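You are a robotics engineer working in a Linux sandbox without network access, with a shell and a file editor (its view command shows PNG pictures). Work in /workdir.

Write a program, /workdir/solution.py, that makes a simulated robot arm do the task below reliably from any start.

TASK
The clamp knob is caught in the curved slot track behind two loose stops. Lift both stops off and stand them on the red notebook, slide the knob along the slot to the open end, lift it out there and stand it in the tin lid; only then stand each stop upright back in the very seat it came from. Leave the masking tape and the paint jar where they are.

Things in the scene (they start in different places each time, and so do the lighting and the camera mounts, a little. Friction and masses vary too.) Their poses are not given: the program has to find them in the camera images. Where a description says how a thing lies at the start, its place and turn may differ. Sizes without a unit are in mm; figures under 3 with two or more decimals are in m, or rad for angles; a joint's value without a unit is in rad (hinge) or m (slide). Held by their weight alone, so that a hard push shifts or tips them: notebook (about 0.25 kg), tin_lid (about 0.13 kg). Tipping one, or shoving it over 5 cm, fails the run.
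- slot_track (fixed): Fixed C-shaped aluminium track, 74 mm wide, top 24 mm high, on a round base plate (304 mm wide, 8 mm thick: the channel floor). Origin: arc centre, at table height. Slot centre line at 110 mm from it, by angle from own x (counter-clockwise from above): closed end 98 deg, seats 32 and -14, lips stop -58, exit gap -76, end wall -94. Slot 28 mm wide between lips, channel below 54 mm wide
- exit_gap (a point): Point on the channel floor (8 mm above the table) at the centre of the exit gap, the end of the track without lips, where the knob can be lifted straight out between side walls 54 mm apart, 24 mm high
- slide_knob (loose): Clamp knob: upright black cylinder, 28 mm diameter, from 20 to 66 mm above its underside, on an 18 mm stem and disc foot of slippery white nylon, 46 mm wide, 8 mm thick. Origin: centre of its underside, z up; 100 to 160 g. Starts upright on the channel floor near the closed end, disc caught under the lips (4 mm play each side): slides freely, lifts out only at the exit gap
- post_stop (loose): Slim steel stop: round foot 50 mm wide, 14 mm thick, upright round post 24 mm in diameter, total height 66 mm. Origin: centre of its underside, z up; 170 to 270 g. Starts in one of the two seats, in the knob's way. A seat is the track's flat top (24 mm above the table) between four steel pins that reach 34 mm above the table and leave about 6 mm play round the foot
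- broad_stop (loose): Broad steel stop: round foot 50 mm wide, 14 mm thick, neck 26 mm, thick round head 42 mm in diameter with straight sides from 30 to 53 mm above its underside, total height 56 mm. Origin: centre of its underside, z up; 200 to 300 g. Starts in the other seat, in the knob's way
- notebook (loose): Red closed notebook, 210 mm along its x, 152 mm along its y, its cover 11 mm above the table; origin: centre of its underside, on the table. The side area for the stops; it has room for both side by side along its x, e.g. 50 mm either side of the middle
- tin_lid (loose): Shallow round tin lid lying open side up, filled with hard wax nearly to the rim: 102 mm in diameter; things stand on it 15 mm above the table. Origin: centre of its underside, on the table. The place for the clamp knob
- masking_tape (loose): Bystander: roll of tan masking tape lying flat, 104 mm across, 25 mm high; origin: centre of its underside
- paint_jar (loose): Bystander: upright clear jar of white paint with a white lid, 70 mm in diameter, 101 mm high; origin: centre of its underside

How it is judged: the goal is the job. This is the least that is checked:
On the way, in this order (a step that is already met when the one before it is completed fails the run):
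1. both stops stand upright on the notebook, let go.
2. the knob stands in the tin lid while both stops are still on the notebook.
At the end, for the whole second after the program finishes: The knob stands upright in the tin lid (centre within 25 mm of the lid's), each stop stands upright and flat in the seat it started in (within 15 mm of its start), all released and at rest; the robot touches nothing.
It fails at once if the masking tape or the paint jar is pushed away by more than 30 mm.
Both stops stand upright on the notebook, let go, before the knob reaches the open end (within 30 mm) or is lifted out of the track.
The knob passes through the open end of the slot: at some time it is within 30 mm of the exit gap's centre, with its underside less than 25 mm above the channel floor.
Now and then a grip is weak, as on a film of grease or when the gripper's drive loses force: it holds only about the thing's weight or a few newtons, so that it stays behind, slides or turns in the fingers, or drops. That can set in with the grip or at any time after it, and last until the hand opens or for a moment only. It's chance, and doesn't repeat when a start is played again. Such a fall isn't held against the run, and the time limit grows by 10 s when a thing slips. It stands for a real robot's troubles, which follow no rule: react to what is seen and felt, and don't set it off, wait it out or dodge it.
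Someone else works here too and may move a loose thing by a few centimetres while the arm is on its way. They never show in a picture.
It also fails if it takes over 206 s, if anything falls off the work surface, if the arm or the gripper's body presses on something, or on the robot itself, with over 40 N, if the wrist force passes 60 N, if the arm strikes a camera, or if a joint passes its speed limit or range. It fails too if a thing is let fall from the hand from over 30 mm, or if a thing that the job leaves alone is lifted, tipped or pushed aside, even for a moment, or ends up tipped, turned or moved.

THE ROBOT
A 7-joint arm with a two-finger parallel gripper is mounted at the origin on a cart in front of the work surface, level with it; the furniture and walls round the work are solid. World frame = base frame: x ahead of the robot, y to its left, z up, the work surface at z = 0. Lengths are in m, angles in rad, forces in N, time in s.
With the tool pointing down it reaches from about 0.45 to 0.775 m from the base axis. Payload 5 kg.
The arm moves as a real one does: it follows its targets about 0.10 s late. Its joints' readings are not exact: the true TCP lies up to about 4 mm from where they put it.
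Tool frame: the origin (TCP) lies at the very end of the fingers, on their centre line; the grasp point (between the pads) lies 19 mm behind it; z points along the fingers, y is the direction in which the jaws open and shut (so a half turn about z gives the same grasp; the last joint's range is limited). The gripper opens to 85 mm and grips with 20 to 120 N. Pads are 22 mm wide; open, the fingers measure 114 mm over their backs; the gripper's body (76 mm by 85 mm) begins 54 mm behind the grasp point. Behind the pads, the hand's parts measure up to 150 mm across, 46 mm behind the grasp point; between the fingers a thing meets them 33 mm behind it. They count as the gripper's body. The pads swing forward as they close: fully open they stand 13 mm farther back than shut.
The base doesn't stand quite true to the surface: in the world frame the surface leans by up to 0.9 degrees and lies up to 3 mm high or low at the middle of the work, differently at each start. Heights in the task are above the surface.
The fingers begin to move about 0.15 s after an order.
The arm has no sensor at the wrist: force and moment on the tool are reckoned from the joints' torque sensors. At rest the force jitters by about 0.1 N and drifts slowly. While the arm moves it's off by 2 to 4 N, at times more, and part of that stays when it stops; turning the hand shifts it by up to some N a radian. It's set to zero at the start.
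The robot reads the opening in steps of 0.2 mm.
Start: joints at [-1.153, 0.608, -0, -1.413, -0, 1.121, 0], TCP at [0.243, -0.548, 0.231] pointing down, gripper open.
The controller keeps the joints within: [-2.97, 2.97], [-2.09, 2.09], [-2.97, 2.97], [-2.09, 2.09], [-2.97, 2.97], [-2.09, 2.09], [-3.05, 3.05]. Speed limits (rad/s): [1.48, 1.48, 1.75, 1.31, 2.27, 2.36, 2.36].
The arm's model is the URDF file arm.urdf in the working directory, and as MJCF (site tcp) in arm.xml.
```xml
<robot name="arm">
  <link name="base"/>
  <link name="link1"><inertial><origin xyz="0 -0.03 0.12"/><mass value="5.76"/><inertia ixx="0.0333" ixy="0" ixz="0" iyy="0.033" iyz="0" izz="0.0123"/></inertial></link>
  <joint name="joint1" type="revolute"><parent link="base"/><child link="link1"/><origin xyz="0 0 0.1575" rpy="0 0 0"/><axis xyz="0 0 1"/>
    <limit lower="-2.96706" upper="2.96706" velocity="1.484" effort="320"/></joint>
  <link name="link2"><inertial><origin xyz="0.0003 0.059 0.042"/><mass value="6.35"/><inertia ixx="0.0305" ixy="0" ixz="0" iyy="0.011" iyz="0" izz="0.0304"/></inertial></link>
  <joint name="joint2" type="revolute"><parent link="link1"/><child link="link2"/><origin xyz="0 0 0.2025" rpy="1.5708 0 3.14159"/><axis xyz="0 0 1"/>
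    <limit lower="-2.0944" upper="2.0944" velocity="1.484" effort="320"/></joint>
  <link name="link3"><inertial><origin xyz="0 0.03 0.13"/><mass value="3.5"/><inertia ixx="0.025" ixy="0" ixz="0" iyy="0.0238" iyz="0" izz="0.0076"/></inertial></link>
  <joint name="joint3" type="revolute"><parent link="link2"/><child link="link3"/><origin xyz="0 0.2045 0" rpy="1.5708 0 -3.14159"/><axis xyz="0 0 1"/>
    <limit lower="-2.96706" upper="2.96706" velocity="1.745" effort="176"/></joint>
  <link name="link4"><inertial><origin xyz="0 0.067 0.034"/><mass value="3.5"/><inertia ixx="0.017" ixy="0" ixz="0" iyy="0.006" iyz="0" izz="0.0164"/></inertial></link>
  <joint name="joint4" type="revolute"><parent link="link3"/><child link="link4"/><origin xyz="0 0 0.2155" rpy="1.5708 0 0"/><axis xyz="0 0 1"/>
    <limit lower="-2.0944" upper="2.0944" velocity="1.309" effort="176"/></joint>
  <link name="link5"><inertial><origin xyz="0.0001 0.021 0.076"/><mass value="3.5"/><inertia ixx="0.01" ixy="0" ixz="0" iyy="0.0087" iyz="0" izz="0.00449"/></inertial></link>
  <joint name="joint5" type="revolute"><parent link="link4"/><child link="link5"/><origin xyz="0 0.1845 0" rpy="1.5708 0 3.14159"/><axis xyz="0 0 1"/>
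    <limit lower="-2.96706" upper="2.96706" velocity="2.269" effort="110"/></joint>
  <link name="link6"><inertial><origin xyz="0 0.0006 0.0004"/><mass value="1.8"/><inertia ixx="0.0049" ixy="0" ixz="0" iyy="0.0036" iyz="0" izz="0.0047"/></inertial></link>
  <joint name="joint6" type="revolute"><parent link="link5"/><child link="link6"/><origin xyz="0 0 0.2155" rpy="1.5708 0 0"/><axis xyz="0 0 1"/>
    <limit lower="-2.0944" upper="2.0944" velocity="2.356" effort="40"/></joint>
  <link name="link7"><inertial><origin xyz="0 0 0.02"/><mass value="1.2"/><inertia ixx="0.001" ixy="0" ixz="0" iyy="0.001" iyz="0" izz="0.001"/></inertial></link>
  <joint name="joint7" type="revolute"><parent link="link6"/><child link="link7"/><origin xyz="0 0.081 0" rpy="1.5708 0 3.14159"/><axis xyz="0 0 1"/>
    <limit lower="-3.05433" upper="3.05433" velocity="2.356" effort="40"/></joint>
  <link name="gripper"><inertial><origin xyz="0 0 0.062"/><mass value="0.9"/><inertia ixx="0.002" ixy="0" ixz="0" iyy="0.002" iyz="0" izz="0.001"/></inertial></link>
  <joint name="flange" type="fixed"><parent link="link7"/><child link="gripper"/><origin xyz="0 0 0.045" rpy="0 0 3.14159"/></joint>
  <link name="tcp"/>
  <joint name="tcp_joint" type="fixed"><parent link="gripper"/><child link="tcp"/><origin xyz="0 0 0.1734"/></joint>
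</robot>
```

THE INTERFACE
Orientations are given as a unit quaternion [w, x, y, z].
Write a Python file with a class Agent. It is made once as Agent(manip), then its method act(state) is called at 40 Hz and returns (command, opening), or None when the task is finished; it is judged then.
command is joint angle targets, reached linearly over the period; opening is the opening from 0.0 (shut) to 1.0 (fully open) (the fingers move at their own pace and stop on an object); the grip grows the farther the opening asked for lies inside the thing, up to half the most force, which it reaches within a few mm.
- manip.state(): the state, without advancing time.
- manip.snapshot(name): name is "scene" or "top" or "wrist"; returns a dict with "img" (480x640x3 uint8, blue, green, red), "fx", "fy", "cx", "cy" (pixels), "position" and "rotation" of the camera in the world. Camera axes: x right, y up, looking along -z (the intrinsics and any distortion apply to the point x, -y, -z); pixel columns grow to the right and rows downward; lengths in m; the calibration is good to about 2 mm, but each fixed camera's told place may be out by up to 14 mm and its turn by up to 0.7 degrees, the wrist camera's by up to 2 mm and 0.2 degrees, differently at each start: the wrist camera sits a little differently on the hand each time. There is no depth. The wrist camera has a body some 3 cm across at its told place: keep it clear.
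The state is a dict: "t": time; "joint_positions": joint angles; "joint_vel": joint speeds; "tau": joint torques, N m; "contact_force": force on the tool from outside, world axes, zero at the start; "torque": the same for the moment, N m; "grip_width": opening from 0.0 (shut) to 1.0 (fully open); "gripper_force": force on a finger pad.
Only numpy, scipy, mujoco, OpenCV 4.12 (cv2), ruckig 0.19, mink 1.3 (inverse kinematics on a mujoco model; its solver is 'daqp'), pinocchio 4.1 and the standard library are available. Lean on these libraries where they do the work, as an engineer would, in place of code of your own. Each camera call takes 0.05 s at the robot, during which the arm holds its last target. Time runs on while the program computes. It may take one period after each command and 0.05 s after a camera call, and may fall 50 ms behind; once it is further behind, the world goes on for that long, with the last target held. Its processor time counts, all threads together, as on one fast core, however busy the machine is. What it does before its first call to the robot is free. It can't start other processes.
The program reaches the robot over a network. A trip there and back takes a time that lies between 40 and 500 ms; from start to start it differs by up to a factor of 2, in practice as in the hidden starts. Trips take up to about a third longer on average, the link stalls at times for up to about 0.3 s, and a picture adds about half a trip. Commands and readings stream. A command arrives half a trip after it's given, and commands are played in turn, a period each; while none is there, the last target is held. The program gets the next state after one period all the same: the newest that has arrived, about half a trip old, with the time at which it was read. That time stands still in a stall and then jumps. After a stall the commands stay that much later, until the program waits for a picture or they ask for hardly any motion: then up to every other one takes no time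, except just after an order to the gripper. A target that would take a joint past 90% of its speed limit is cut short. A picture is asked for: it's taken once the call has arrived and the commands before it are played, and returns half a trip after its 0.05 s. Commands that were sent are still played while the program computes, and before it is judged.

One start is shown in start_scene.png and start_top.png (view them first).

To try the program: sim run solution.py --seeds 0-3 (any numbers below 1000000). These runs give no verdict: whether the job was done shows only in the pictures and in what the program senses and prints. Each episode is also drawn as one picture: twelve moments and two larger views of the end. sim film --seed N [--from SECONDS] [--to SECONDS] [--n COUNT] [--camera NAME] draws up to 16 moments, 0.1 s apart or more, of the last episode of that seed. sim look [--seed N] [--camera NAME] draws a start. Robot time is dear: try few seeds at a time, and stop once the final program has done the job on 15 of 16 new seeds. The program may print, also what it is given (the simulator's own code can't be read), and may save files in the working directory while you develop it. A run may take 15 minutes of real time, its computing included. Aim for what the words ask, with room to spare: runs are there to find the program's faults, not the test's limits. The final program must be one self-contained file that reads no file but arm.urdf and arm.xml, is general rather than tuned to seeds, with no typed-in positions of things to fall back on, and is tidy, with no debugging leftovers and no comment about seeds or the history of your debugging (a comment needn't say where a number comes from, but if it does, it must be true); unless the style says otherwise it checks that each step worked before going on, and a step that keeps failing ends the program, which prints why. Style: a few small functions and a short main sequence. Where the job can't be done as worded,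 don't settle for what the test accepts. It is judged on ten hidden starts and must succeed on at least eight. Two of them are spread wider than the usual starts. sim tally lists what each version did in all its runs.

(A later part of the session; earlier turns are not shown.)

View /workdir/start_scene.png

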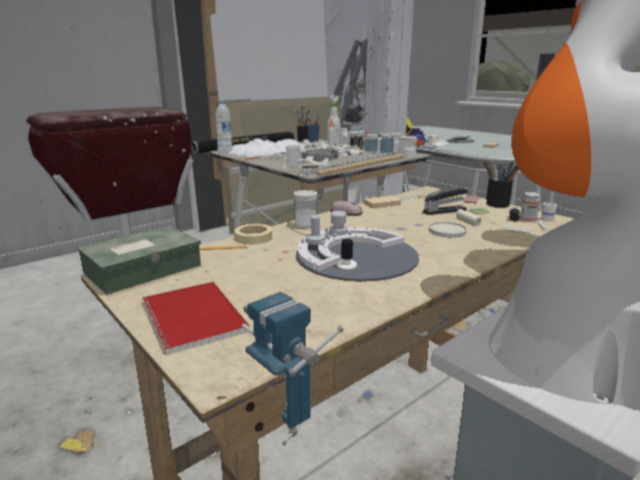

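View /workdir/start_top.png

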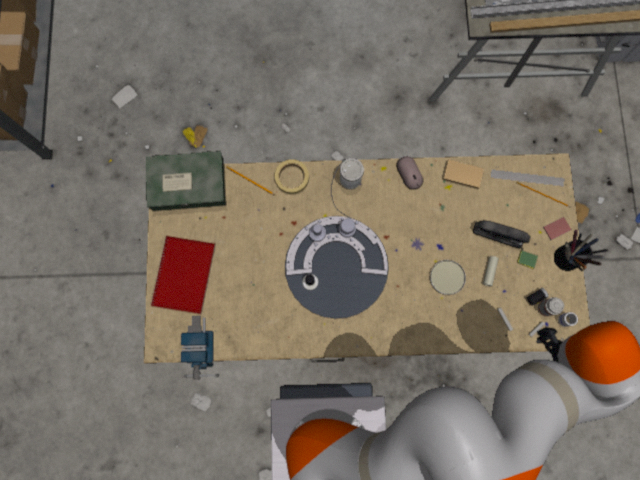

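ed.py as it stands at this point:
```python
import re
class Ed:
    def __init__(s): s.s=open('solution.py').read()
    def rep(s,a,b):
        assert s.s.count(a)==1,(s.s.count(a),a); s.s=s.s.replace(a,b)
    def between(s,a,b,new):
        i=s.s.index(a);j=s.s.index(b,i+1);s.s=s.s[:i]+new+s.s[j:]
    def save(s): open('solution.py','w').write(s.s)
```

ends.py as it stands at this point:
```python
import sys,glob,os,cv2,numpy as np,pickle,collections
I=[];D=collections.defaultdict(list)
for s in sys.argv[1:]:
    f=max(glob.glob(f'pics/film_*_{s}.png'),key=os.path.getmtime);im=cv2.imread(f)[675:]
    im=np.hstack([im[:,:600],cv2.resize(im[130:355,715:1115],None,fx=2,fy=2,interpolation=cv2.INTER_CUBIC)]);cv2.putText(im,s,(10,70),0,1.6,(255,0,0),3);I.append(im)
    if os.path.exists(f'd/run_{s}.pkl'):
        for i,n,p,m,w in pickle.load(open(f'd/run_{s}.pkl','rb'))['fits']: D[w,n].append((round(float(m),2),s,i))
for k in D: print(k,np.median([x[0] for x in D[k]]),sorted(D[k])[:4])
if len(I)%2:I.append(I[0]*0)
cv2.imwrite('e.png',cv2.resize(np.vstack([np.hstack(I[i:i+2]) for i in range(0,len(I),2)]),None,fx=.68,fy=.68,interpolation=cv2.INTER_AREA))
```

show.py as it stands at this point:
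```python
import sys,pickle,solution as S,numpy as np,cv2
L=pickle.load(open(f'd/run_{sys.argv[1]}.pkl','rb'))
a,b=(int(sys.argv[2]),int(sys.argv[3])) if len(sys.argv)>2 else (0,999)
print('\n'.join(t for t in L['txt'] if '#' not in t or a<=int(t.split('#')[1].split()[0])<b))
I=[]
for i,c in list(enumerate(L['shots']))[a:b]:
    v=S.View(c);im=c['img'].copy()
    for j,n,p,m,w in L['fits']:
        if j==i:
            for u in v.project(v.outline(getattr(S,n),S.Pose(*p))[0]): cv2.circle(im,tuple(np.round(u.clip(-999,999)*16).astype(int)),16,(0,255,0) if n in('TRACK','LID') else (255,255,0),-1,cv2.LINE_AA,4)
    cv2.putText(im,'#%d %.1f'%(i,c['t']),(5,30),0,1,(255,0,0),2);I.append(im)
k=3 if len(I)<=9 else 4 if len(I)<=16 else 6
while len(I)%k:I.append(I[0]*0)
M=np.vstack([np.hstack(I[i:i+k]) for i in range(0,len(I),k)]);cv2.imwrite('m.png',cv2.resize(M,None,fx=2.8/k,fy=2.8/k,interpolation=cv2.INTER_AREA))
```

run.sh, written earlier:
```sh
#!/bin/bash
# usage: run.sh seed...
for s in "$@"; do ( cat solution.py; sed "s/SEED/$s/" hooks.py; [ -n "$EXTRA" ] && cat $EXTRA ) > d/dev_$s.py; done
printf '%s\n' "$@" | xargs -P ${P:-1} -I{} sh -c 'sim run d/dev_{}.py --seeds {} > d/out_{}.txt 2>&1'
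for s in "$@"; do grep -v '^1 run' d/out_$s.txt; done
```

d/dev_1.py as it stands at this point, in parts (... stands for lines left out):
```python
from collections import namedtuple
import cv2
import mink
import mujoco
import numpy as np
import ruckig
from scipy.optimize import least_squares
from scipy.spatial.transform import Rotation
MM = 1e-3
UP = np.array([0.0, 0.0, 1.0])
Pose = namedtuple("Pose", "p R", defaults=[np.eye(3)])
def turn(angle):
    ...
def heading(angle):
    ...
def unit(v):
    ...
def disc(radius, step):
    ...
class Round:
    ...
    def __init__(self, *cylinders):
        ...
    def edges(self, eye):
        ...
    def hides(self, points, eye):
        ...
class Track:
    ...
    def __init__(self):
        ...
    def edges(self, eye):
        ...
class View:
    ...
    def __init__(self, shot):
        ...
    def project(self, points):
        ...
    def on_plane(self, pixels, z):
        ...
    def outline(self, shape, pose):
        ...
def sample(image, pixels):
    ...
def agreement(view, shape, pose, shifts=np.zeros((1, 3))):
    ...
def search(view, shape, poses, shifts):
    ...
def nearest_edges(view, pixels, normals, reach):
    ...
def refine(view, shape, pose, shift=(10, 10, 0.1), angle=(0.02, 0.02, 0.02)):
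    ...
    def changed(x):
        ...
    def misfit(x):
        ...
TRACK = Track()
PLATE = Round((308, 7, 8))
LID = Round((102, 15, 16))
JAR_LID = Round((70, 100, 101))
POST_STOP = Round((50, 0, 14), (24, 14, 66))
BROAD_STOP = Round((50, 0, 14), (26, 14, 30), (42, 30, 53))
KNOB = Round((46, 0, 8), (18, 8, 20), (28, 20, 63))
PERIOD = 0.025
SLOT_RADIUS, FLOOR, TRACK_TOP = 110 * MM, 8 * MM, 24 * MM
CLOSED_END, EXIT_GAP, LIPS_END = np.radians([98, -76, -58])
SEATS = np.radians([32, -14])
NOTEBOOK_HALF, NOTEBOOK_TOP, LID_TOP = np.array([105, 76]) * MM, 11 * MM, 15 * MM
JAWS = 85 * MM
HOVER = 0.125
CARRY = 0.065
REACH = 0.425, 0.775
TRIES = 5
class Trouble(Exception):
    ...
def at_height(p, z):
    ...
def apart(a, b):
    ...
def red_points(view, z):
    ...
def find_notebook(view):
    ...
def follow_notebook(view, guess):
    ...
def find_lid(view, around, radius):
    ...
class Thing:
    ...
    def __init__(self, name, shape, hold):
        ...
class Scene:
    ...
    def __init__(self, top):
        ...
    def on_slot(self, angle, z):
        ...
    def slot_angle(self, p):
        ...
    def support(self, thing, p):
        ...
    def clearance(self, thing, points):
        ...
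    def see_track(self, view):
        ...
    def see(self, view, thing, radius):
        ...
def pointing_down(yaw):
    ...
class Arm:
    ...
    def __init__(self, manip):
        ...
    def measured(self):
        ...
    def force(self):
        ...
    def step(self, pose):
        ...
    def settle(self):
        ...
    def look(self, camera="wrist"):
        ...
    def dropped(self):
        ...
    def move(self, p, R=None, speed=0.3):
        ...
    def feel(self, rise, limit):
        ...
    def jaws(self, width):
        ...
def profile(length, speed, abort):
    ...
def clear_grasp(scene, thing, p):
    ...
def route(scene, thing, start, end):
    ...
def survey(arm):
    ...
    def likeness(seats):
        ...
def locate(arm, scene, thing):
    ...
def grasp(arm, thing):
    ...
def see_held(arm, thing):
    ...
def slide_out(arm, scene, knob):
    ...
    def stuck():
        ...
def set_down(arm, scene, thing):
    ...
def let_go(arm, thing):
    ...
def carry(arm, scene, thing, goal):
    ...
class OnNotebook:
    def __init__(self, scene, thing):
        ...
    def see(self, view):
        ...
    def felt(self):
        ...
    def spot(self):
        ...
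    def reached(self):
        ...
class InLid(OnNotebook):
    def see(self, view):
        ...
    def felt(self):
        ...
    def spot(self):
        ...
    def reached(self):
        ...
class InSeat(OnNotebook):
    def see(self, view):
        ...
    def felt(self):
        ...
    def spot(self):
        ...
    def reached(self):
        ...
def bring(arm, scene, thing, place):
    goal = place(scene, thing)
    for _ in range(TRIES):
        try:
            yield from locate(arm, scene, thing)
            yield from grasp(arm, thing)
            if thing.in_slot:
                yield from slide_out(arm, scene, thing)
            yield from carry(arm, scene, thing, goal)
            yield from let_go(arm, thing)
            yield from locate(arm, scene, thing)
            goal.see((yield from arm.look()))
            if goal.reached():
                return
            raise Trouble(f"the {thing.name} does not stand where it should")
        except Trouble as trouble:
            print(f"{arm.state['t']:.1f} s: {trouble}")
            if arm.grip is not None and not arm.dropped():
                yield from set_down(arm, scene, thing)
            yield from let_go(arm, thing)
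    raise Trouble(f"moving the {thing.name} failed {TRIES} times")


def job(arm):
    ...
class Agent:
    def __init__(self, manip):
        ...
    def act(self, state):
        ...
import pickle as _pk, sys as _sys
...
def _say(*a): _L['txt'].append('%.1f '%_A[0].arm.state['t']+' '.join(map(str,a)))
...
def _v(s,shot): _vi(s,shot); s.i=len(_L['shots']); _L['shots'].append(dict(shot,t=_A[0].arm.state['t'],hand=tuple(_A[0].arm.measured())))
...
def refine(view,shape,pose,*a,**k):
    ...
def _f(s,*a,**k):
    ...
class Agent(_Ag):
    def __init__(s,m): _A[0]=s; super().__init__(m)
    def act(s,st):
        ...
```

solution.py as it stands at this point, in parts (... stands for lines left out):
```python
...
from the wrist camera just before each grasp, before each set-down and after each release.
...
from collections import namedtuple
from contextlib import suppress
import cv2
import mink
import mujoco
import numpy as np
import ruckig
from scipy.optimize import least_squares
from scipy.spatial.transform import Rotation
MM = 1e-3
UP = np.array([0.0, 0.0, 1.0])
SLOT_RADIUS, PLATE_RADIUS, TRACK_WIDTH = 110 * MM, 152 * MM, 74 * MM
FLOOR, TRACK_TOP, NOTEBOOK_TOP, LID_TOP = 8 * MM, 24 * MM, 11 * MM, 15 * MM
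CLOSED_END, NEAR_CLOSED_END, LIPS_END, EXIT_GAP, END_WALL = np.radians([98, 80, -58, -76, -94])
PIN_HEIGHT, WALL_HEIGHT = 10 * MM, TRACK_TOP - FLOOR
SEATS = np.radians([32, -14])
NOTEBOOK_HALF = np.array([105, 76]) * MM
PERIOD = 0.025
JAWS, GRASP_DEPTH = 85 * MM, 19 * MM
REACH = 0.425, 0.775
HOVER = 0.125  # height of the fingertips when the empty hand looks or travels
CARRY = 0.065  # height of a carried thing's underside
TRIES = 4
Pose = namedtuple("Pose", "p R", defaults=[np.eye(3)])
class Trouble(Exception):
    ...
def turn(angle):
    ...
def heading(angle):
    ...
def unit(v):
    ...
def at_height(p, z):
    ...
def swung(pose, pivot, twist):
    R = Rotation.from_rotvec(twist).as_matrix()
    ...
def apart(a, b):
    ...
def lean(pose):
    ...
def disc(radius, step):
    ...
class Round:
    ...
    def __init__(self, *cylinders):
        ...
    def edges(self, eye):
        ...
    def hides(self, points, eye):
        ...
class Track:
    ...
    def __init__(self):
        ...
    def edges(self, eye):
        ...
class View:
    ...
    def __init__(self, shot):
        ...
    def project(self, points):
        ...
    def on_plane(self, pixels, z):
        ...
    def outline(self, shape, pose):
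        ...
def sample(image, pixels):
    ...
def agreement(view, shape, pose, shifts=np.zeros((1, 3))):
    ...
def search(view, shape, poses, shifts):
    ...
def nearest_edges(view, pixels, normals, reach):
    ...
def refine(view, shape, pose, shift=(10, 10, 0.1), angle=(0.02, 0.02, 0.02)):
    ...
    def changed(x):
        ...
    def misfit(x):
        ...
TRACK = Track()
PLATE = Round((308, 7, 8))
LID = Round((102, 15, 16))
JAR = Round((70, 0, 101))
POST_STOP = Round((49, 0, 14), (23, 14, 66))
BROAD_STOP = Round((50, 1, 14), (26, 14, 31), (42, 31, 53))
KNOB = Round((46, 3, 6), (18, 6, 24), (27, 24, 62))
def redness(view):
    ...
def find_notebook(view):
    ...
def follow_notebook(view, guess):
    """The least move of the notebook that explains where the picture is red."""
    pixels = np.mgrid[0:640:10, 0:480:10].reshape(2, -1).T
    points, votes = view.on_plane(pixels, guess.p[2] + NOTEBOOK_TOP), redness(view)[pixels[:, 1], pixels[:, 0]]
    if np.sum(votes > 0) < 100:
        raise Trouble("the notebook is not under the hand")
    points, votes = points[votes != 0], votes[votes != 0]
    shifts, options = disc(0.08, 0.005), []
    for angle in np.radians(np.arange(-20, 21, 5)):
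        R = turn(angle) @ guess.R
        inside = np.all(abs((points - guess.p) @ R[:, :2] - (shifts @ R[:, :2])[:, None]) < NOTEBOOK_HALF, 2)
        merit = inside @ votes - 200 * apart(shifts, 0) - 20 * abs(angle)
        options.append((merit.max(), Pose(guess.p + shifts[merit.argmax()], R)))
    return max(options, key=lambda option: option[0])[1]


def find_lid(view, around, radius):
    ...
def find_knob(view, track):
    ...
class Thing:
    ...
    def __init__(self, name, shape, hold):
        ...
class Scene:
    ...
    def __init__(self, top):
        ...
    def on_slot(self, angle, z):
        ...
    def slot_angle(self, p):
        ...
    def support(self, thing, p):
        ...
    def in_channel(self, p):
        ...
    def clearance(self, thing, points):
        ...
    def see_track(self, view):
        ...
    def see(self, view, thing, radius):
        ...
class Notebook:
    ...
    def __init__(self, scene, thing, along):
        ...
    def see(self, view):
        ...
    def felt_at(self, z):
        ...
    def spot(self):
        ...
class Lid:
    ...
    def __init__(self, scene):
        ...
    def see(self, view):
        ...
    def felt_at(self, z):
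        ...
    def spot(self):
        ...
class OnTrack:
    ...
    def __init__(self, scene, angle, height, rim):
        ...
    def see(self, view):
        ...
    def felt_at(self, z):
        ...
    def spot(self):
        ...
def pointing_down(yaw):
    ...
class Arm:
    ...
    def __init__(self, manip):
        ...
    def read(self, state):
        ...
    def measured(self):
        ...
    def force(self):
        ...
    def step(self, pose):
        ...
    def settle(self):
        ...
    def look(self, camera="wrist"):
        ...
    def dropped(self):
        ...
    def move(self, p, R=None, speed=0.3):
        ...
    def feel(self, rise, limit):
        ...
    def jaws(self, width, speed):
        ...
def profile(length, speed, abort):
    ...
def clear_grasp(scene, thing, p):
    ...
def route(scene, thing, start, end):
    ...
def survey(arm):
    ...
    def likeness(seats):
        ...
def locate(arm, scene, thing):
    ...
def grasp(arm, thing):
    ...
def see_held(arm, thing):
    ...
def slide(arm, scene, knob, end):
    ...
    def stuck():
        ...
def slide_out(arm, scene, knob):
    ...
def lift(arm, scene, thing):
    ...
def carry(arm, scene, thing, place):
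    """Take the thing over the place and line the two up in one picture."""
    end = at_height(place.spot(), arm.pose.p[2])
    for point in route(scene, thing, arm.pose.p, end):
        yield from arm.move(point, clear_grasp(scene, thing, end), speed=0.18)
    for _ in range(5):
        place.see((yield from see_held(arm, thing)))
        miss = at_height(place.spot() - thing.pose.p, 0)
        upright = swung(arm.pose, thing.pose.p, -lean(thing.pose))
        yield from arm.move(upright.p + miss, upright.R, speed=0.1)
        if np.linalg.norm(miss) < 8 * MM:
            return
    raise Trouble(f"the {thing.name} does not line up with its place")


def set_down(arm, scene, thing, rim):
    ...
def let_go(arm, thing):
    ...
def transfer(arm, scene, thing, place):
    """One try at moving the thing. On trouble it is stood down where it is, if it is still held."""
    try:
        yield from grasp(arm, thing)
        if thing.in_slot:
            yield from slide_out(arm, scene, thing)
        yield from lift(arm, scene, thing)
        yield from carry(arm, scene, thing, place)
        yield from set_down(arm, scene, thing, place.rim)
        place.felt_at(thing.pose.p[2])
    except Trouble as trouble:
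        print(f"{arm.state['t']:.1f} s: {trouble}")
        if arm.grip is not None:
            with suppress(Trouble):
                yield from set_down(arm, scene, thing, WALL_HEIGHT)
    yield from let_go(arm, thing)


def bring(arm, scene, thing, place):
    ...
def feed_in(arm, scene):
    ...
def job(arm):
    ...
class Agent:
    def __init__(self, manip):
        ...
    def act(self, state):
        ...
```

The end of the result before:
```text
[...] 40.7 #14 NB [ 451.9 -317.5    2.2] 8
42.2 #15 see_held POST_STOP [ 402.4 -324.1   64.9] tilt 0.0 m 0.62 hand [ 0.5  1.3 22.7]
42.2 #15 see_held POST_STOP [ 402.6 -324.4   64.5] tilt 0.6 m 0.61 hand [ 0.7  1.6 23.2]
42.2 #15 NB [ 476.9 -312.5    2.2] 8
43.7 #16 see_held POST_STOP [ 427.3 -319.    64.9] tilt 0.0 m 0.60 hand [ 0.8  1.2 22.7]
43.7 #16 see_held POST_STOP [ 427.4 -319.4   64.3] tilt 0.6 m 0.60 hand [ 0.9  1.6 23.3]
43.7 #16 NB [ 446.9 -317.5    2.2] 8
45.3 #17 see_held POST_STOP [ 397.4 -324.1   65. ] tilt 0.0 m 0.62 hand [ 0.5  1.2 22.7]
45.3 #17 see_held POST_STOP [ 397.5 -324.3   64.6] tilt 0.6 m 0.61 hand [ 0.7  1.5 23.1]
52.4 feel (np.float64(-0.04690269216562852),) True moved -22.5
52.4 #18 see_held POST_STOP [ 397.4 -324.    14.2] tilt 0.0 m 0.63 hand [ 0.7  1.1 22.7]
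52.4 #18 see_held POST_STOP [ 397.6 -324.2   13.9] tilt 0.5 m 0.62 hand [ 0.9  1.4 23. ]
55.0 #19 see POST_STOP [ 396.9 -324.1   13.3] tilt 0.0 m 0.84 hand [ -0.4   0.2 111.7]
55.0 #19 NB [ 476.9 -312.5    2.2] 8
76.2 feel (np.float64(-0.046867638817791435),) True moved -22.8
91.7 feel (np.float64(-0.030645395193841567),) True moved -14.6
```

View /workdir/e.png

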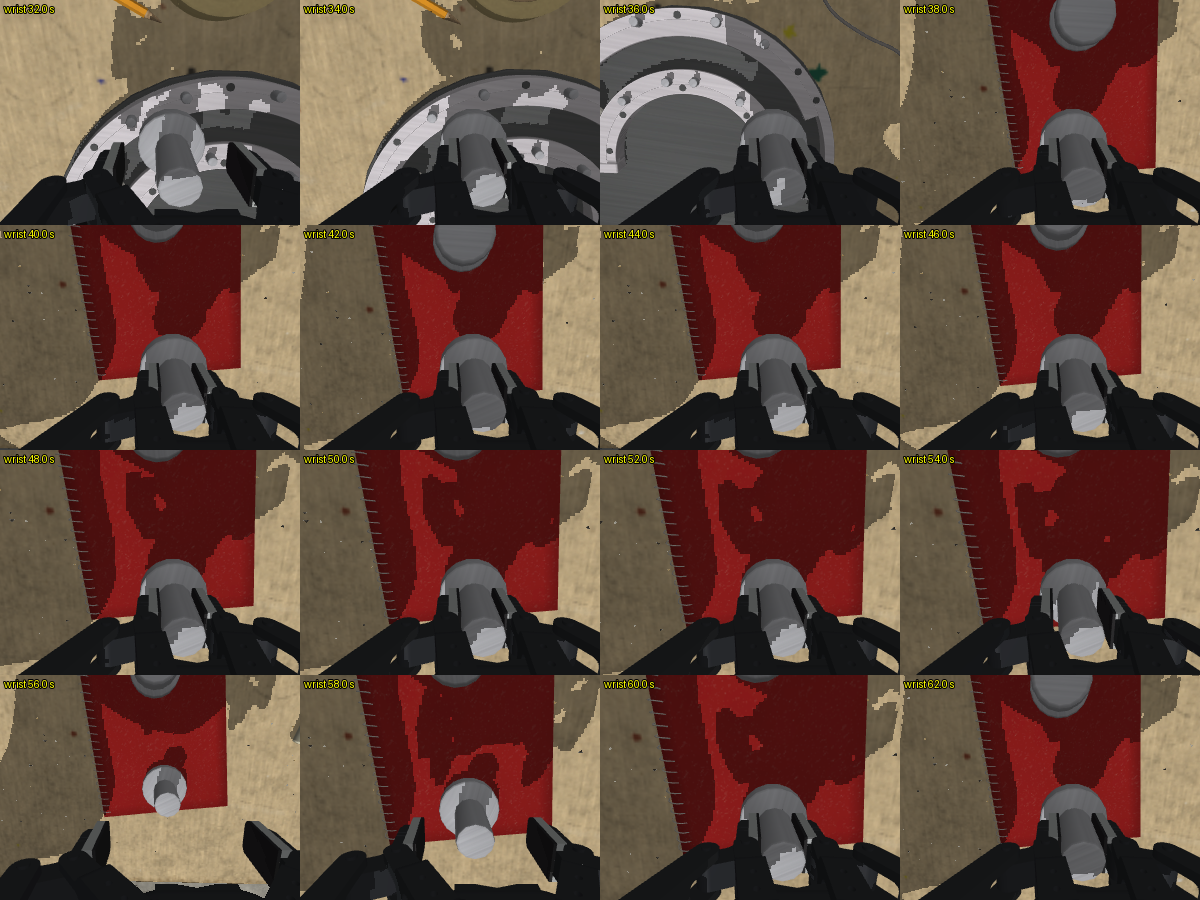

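```bash
cd /workdir; python3 - <<'E'
from solution import *
import pickle
S=pickle.load(open('d/run_203.pkl','rb'))['shots'];I=[]
for i in(12,13):
    v=View(S[i]);r=redness(v);m=np.dstack([(r+1)*127]*3).astype('u1');im=S[i]['img'].copy()
    for c,col in(([.474,-.3125,.013],(0,255,0)),([.452,-.3175,.013],(255,0,0))):
        P=c+np.array([[1,1,0],[1,-1,0],[-1,-1,0],[-1,1,0]])*[.105,.076,0]@turn(np.radians(8)).T
        cv2.polylines(m,[v.project(P).astype('i4')],True,col)
    I.append(np.hstack([im,m]))
cv2.imwrite('m.png',np.vstack(I))
E
```

View /workdir/m.png

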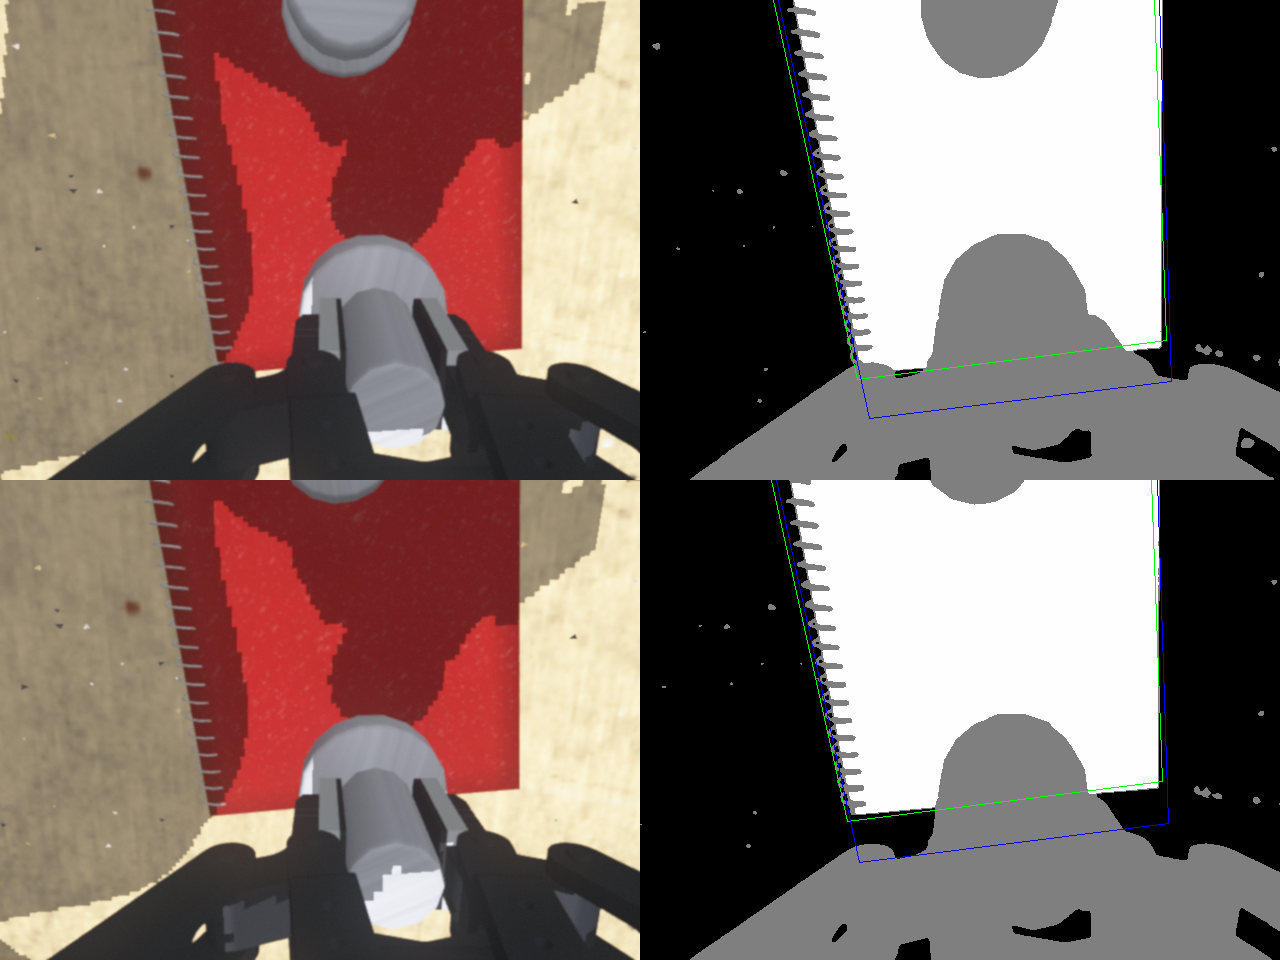

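```bash
cd /workdir; python3 - <<'E'
from ed import Ed
e=Ed()
e.between("    shifts, options = disc(0.08","    return max(options",'''    steps, options = np.arange(-80, 81) * MM, []
    for angle in np.radians(range(-20, 21)):
        R = turn(angle) @ guess.R
        own = (points - guess.p) @ R
        in_length, in_width = (abs(own[:, k] - steps[:, None]) < NOTEBOOK_HALF[k] for k in (0, 1))
        merit = (in_length * votes) @ in_width.T - 200 * np.hypot(steps, steps[:, None]) - 20 * abs(angle)
        i, j = np.unravel_index(merit.argmax(), merit.shape)
        options.append((merit[i, j], Pose(guess.p + R @ [steps[i], steps[j], 0], R)))
''')
e.rep("if np.linalg.norm(miss) < 8 * MM:","if np.linalg.norm(miss) < place.tolerance:")
e.rep("        if arm.grip is not None:\n","        if arm.grip is not None and not arm.dropped():\n")
e.save()
from solution import *
import pickle,time
S=pickle.load(open('d/run_203.pkl','rb'))['shots'];g=Pose(np.array([.492,-.334,.001]),turn(.1))
for i in(5,6,9,12,13,14,15,16,17,19):
    t=time.process_time();g=follow_notebook(View(S[i]),g);print(i,(g.p*1e3).round(),round(time.process_time()-t,2))
E
python3 - <<'E'
s=open('/workdir/x_inj.py').read()
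i=s.index('_plan=');j=s.index('_cnt=')
s=s[:i]+"""_plan={24:{('lift',1):(0,40),('carry',2):(30,3),('slide',1):(150,50),('lift',4):(0,40)},
       25:{('carry',1):(30,4),('carry',3):(25,3),('carry',4):(30,3),('carry',5):(4,10)}}[_seed]
"""+s[j:].replace('.0012','.003')
open('/workdir/x_inj.py','w').write(s)
E
EXTRA=x_inj.py P=2 ./run.sh 24 25; python3 ends.py 24 25; for s in 24 25; do python3 show.py $s | grep -v -e TRACK -e LID | cut -c1-100; done
```

View /workdir/e.png

```text
5 [ 474. -313.    1.] 0.66
6 [ 474. -317.    1.] 0.82
9 [ 474. -313.    1.] 0.91
12 [ 474. -317.    1.] 0.89
13 [ 474. -315.    1.] 0.88
14 [ 474. -316.    1.] 0.86
15 [ 474. -315.    1.] 0.86
16 [ 474. -316.    1.] 0.83
17 [ 474. -318.    1.] 0.86
19 [ 474. -315.    1.] 0.9
seed 24: ran (137.49 s, 3.91 s of it while the program computed)
  peaks (forces smoothed over 0.04 s; joint_speed as a share of its limit): {'wrist_N': 24.22, 'joint_speed': 0.5}; upsets: ['notebook was moved 35 mm at 5.8 s']
  printed:
      inject lift broad stop [0, 40] 11.5
    12.5 s: the broad stop slides in the fingers
    15.6 s: the broad stop is not in its place yet
      inject carry post stop [30, 3] 38.2
    40.4 s: the post stop slipped out of the fingers
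    43.6 s: the post stop is not in its place yet
      inject lift post stop [0, 40] 47.5
    49.2 s: the post stop slipped out of the fingers
    52.0 s: the post stop is not in its place yet
      inject slide knob [150, 50] 74.5
    Done: the knob stands in the lid and both stops are back in their seats.
seed 24 drawn, picture: /workdir/pics/film_33_24.png
seed 25: ran (27.64 s, 4.42 s of it while the program computed)
  peaks (forces smoothed over 0.04 s; joint_speed as a share of its limit): {'wrist_N': 9.68, 'joint_speed': 0.57}
  printed:
      inject carry broad stop [30, 4] 12.1
    14.3 s: the broad stop slipped out of the fingers
    Giving up: the broad stop is not seen standing anywhere near; it may have fallen over
seed 25 drawn, picture: /workdir/pics/film_32_25.png
('survey', 'TRACK') 0.83 [(0.83, '24', 1), (0.83, '25', 1)]
('see', 'KNOB') 0.77 [(0.68, '24', 2), (0.68, '24', 26), (0.86, '24', 33), (0.93, '25', 2)]
('see', 'BROAD_STOP') 0.33999999999999997 [(0.15, '25', 6), (0.2, '25', 7), (0.22, '25', 9), (0.22, '25', 10)]
('see_held', 'BROAD_STOP') 0.73 [(0.32, '24', 4), (0.64, '24', 44), (0.67, '24', 44), (0.68, '24', 5)]
('see', 'POST_STOP') 0.865 [(0.84, '24', 39), (0.85, '24', 14), (0.86, '24', 34), (0.87, '24', 17)]
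('see_held', 'POST_STOP') 0.59 [(0.15, '24', 18), (0.2, '24', 18), (0.55, '24', 21), (0.57, '24', 22)]
('see_held', 'KNOB') 0.58 [(0.5, '24', 27), (0.51, '24', 27), (0.57, '24', 30), (0.57, '24', 31)]
('see_track', 'TRACK') 0.30000000000000004 [(0.19, '24', 42), (0.22, '24', 27), (0.28, '24', 28), (0.32, '24', 36)]
('see', 'LID') 0.7749999999999999 [(0.59, '24', 30), (0.96, '24', 33)]
6.2 #2 see KNOB [535.5  30.7   6.7] tilt 0.0 m 0.68 hand [  4.   -1.7 118.4]
8.1 #3 see BROAD_STOP [614.6 -25.5  21.3] tilt 0.0 m 0.83 hand [ -0.4   1.6 103.7]
12.5 #4 see_held BROAD_STOP [612.6 -22.1  62.1] tilt 0.0 m 0.32 hand [-3.7 -1.3 21. ]
12.5 #4 see_held BROAD_STOP [616.  -25.   24.3] tilt 1.1 m 0.80 hand [ 0.7 -1.2 58.8]
12.8 #5 see_held BROAD_STOP [615.9 -25.1  24.4] tilt 1.1 m 0.68 hand [ 0.8 -1.1 58.8]
12.8 #5 see_held BROAD_STOP [616.  -24.8  24.7] tilt 1.7 m 0.71 hand [ 0.7 -1.4 58.5]
13.2 feel (np.float64(-0.02331154309217309),) False moved 0.0
15.6 #7 see BROAD_STOP [615.  -24.8  21.2] tilt 0.0 m 0.79 hand [ -0.8   0.2 103.8]
20.1 #8 see_held BROAD_STOP [615.2 -24.8  62.9] tilt 0.0 m 0.69 hand [ 0.1 -0.2 20.1]
20.1 #8 see_held BROAD_STOP [616.1 -24.2  63.6] tilt 1.2 m 0.72 hand [ 0.4 -1.1 19.4]
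22.4 #9 see_held BROAD_STOP [609.9 220.2  63.1] tilt 0.0 m 0.73 hand [ 0.2 -0.3 20. ]
22.4 #9 see_held BROAD_STOP [610.5 221.1  64.7] tilt 1.1 m 0.73 hand [ 0.8 -1.2 18.4]
23.8 #10 see_held BROAD_STOP [579.6 207.7  63.3] tilt 0.0 m 0.74 hand [ 0.1 -0.3 19.8]
23.8 #10 see_held BROAD_STOP [580.3 208.6  65.1] tilt 1.0 m 0.76 hand [ 0.7 -1.1 18. ]
24.6 #11 see_held BROAD_STOP [580.6 207.7  63.4] tilt 0.0 m 0.72 hand [ 0.3 -0.3 19.7]
24.6 #11 see_held BROAD_STOP [581.1 208.6  64.9] tilt 1.1 m 0.73 hand [ 0.9 -1.2 18.2]
28.8 feel (np.float64(-0.027822663351022143),) True moved -10.0
28.8 #12 see_held BROAD_STOP [580.8 207.8  12.5] tilt 0.0 m 0.72 hand [ 0.5 -0.4 19.4]
28.8 #12 see_held BROAD_STOP [581.3 208.6  13.9] tilt 0.9 m 0.73 hand [ 1.  -1.1 18. ]
31.4 #13 see BROAD_STOP [580.6 208.3  12.5] tilt 0.0 m 0.94 hand [ -0.1  -0.5 112.5]
33.8 #14 see POST_STOP [ 625.3 -109.4   24.7] tilt 0.0 m 0.85 hand [  1.2  -0.5 100.3]
38.2 #15 see_held POST_STOP [ 625.8 -108.7   62.1] tilt 0.0 m 0.60 hand [ 0.5 -0.7 24. ]
38.2 #15 see_held POST_STOP [ 625.7 -108.9   60.5] tilt 0.9 m 0.58 hand [ 0.4 -0.5 25.5]
43.6 #17 see POST_STOP [502.9 -47.7   5.2] tilt 0.0 m 0.87 hand [ -5.1  -7.2 119.8]
48.7 #18 see_held POST_STOP [502.4 -50.2  62.1] tilt 0.0 m 0.15 hand [-1.8  1.9 24. ]
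48.7 #18 see_held POST_STOP [497.4 -53.2  49.9] tilt 21.2 m 0.20 hand [-7.5  2.  36.2]
52.0 #20 see POST_STOP [502.9 -47.8   5.2] tilt 0.0 m 0.88 hand [  1.6  -2.  119.7]
56.8 #21 see_held POST_STOP [502.4 -48.3  62. ] tilt 0.0 m 0.58 hand [-0.7  0.2 24. ]
56.8 #21 see_held POST_STOP [504.3 -46.6  63.5] tilt 1.2 m 0.55 hand [ 1.7 -0.4 22.6]
59.9 #22 see_held POST_STOP [479.9 203.   62. ] tilt 0.0 m 0.59 hand [-0.7  0.1 24.1]
59.9 #22 see_held POST_STOP [482.4 203.7  63.5] tilt 1.2 m 0.57 hand [ 1.8 -0.5 22.6]
60.7 #23 see_held POST_STOP [480.7 202.3  62. ] tilt 0.0 m 0.62 hand [-0.6  0.4 24.2]
60.7 #23 see_held POST_STOP [480.4 201.7  63.7] tilt 1.4 m 0.59 hand [-0.9  1.  22.5]
66.2 feel (np.float64(-0.027637608311285346),) True moved -15.3
66.2 #24 see_held POST_STOP [481.4 202.3  11.1] tilt 0.0 m 0.62 hand [-0.2  0.3 24.1]
66.2 #24 see_held POST_STOP [483.  202.6  12. ] tilt 1.1 m 0.59 hand [ 1.4 -0.1 23.2]
68.7 #25 see POST_STOP [481.6 202.4  11.1] tilt 0.0 m 0.87 hand [  0.    0.2 113.8]
70.7 #26 see KNOB [535.3  30.6   6.4] tilt 0.0 m 0.68 hand [ -0.1   0.2 118.6]
74.7 #27 see_held KNOB [535.   31.1   9.3] tilt 0.0 m 0.50 hand [-0.3 -0.4 31.9]
74.7 #27 see_held KNOB [535.2  30.8  11.5] tilt 1.4 m 0.51 hand [-0.1 -0.2 29.7]
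84.6 #28 see_held KNOB [ 537.8 -185.2    9.5] tilt 0.0 m 0.62 hand [-0.9 -1.  32. ]
84.6 #28 see_held KNOB [ 537.7 -185.2   11.5] tilt 1.8 m 0.64 hand [-0.9 -1.  30. ]
88.0 feel (0.008,) False moved 8.9
89.1 #29 see_held KNOB [ 539.9 -186.4   62.4] tilt 0.0 m 0.61 hand [-0.8 -0.9 32. ]
89.1 #29 see_held KNOB [ 539.9 -186.4   63.4] tilt 0.9 m 0.61 hand [-0.8 -1.  31.1]
91.2 #30 see_held KNOB [ 562.6 -381.8   62.4] tilt 0.0 m 0.57 hand [-0.9 -1.1 32.1]
91.2 #30 see_held KNOB [ 562.5 -381.6   65.3] tilt 2.6 m 0.60 hand [-0.9 -1.2 29.3]
92.2 #31 see_held KNOB [ 559.2 -385.3   62.4] tilt 0.0 m 0.58 hand [-1.  -1.  32.2]
92.2 #31 see_held KNOB [ 559.2 -385.3   65.5] tilt 2.7 m 0.57 hand [-1.  -1.1 29. ]
97.2 feel (np.float64(-0.0281940646217576),) True moved -13.7
97.3 #32 see_held KNOB [ 559.3 -385.6   12.4] tilt 0.0 m 0.57 hand [-0.9 -0.9 32.4]
97.3 #32 see_held KNOB [ 559.3 -385.6   14.8] tilt 2.1 m 0.58 hand [-0.9 -1.  30.1]
99.9 #33 see KNOB [ 559.2 -385.9   12.4] tilt 0.0 m 0.86 hand [ -0.1   0.3 112.6]
103.2 #34 see POST_STOP [481.5 202.5  11.1] tilt 0.0 m 0.86 hand [ -0.   -0.2 113.9]
107.9 #35 see_held POST_STOP [481.7 202.4  61.7] tilt 0.0 m 0.62 hand [ 0.2  0.1 23.7]
107.9 #35 see_held POST_STOP [483.  203.   62.2] tilt 1.2 m 0.59 hand [ 1.5 -0.5 23.3]
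110.8 #36 see_held POST_STOP [ 624.7 -111.6   61.8] tilt 0.0 m 0.65 hand [ 0.1  0.1 23.7]
110.8 #36 see_held POST_STOP [ 626.3 -111.    62.6] tilt 1.0 m 0.58 hand [ 1.7 -0.5 22.9]
111.6 #37 see_held POST_STOP [ 624.2 -110.1   61.8] tilt 0.0 m 0.65 hand [ 0.1 -0.2 23.7]
111.6 #37 see_held POST_STOP [ 625.6 -109.4   62.7] tilt 1.0 m 0.61 hand [ 1.5 -0.8 22.9]
116.2 feel (np.float64(-0.0281966994218524),) True moved -12.3
116.2 #38 see_held POST_STOP [ 625.8 -109.4   24.5] tilt 0.0 m 0.57 hand [ 1.7 -0.6 21.7]
116.2 #38 see_held POST_STOP [ 626.1 -109.2   24.3] tilt 0.7 m 0.58 hand [ 2.  -0.8 22. ]
118.8 #39 see POST_STOP [ 625.3 -109.5   24.6] tilt 0.0 m 0.84 hand [ -0.4   0.1 100.4]
121.1 #40 see BROAD_STOP [579.9 208.   11.1] tilt 0.0 m 0.93 hand [ -0.7   0.1 113.9]
125.8 #41 see_held BROAD_STOP [580.3 208.2  62.5] tilt 0.0 m 0.80 hand [ 0.4 -0.2 20.1]
125.8 #41 see_held BROAD_STOP [581.1 208.9  63.6] tilt 1.0 m 0.78 hand [ 1.2 -0.9 19. ]
128.1 #42 see_held BROAD_STOP [616.9 -24.6  62.6] tilt 0.0 m 0.72 hand [ 0.7 -0.2 20. ]
128.1 #42 see_held BROAD_STOP [617.6 -24.3  62.6] tilt 1.1 m 0.72 hand [ 1.  -0.9 20. ]
128.9 #43 see_held BROAD_STOP [615.1 -25.8  62.6] tilt 0.0 m 0.73 hand [ 0.5 -0.2 20. ]
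128.9 #43 see_held BROAD_STOP [615.9 -25.6  62.6] tilt 1.2 m 0.75 hand [ 0.9 -0.8 20. ]
133.2 feel (np.float64(-0.028196528716156823),) True moved -11.5
133.2 #44 see_held BROAD_STOP [615.3 -26.   23.3] tilt 0.0 m 0.64 hand [ 0.7 -0.3 20. ]
133.2 #44 see_held BROAD_STOP [615.9 -25.6  23.6] tilt 0.9 m 0.67 hand [ 0.9 -1.  19.7]
135.8 #45 see BROAD_STOP [615.2 -25.4  20.8] tilt 0.0 m 0.79 hand [ -0.4  -0.4 104.2]
6.0 #2 see KNOB [548.9 -25.    9.7] tilt 0.0 m 0.93 hand [  1.9  -0.1 115.4]
7.7 #3 see BROAD_STOP [624.3 -19.6  25.6] tilt 0.0 m 0.81 hand [-1.6 -1.6 99.4]
12.1 #4 see_held BROAD_STOP [624.2 -19.5  66.1] tilt 0.0 m 0.77 hand [-0.  -0.2 21.4]
12.1 #4 see_held BROAD_STOP [623.9 -19.9  65.9] tilt 0.6 m 0.79 hand [-0.5 -0.1 21.6]
17.2 #6 see BROAD_STOP [559.1 155.    1.6] tilt 0.0 m 0.15 hand [-59.  -40.3 123.4]
17.2 #6 see BROAD_STOP [565.2 147.8  17.1] tilt 20.9 m 0.31 hand [-52.9 -33.1 107.9]
18.9 #7 see BROAD_STOP [578.4 135.7   1.6] tilt 0.0 m 0.20 hand [ 50.2 -21.1 123.4]
18.9 #7 see BROAD_STOP [565.3 146.6   6.5] tilt 9.6 m 0.37 hand [ 37.2 -31.9 118.5]
20.9 #8 see BROAD_STOP [582.3  74.8  25.6] tilt 0.0 m 0.23 hand [-35.7 139.8  99.4]
20.9 #8 see BROAD_STOP [578.2  69.   22.6] tilt 22.5 m 0.29 hand [-39.7 145.6 102.4]
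23.3 #9 see BROAD_STOP [583.1 130.6   1.6] tilt 0.0 m 0.22 hand [ -35.  -115.8  123.4]
23.3 #9 see BROAD_STOP [561.8 151.8   6.9] tilt 28.4 m 0.49 hand [ -56.3 -137.   118.1]
25.4 #10 see BROAD_STOP [627.1  45.2  25.6] tilt 0.0 m 0.22 hand [-80.9  69.4  99.3]
25.4 #10 see BROAD_STOP [624.7  47.   36.1] tilt 15.8 m 0.23 hand [-83.2  67.6  88.8]
```

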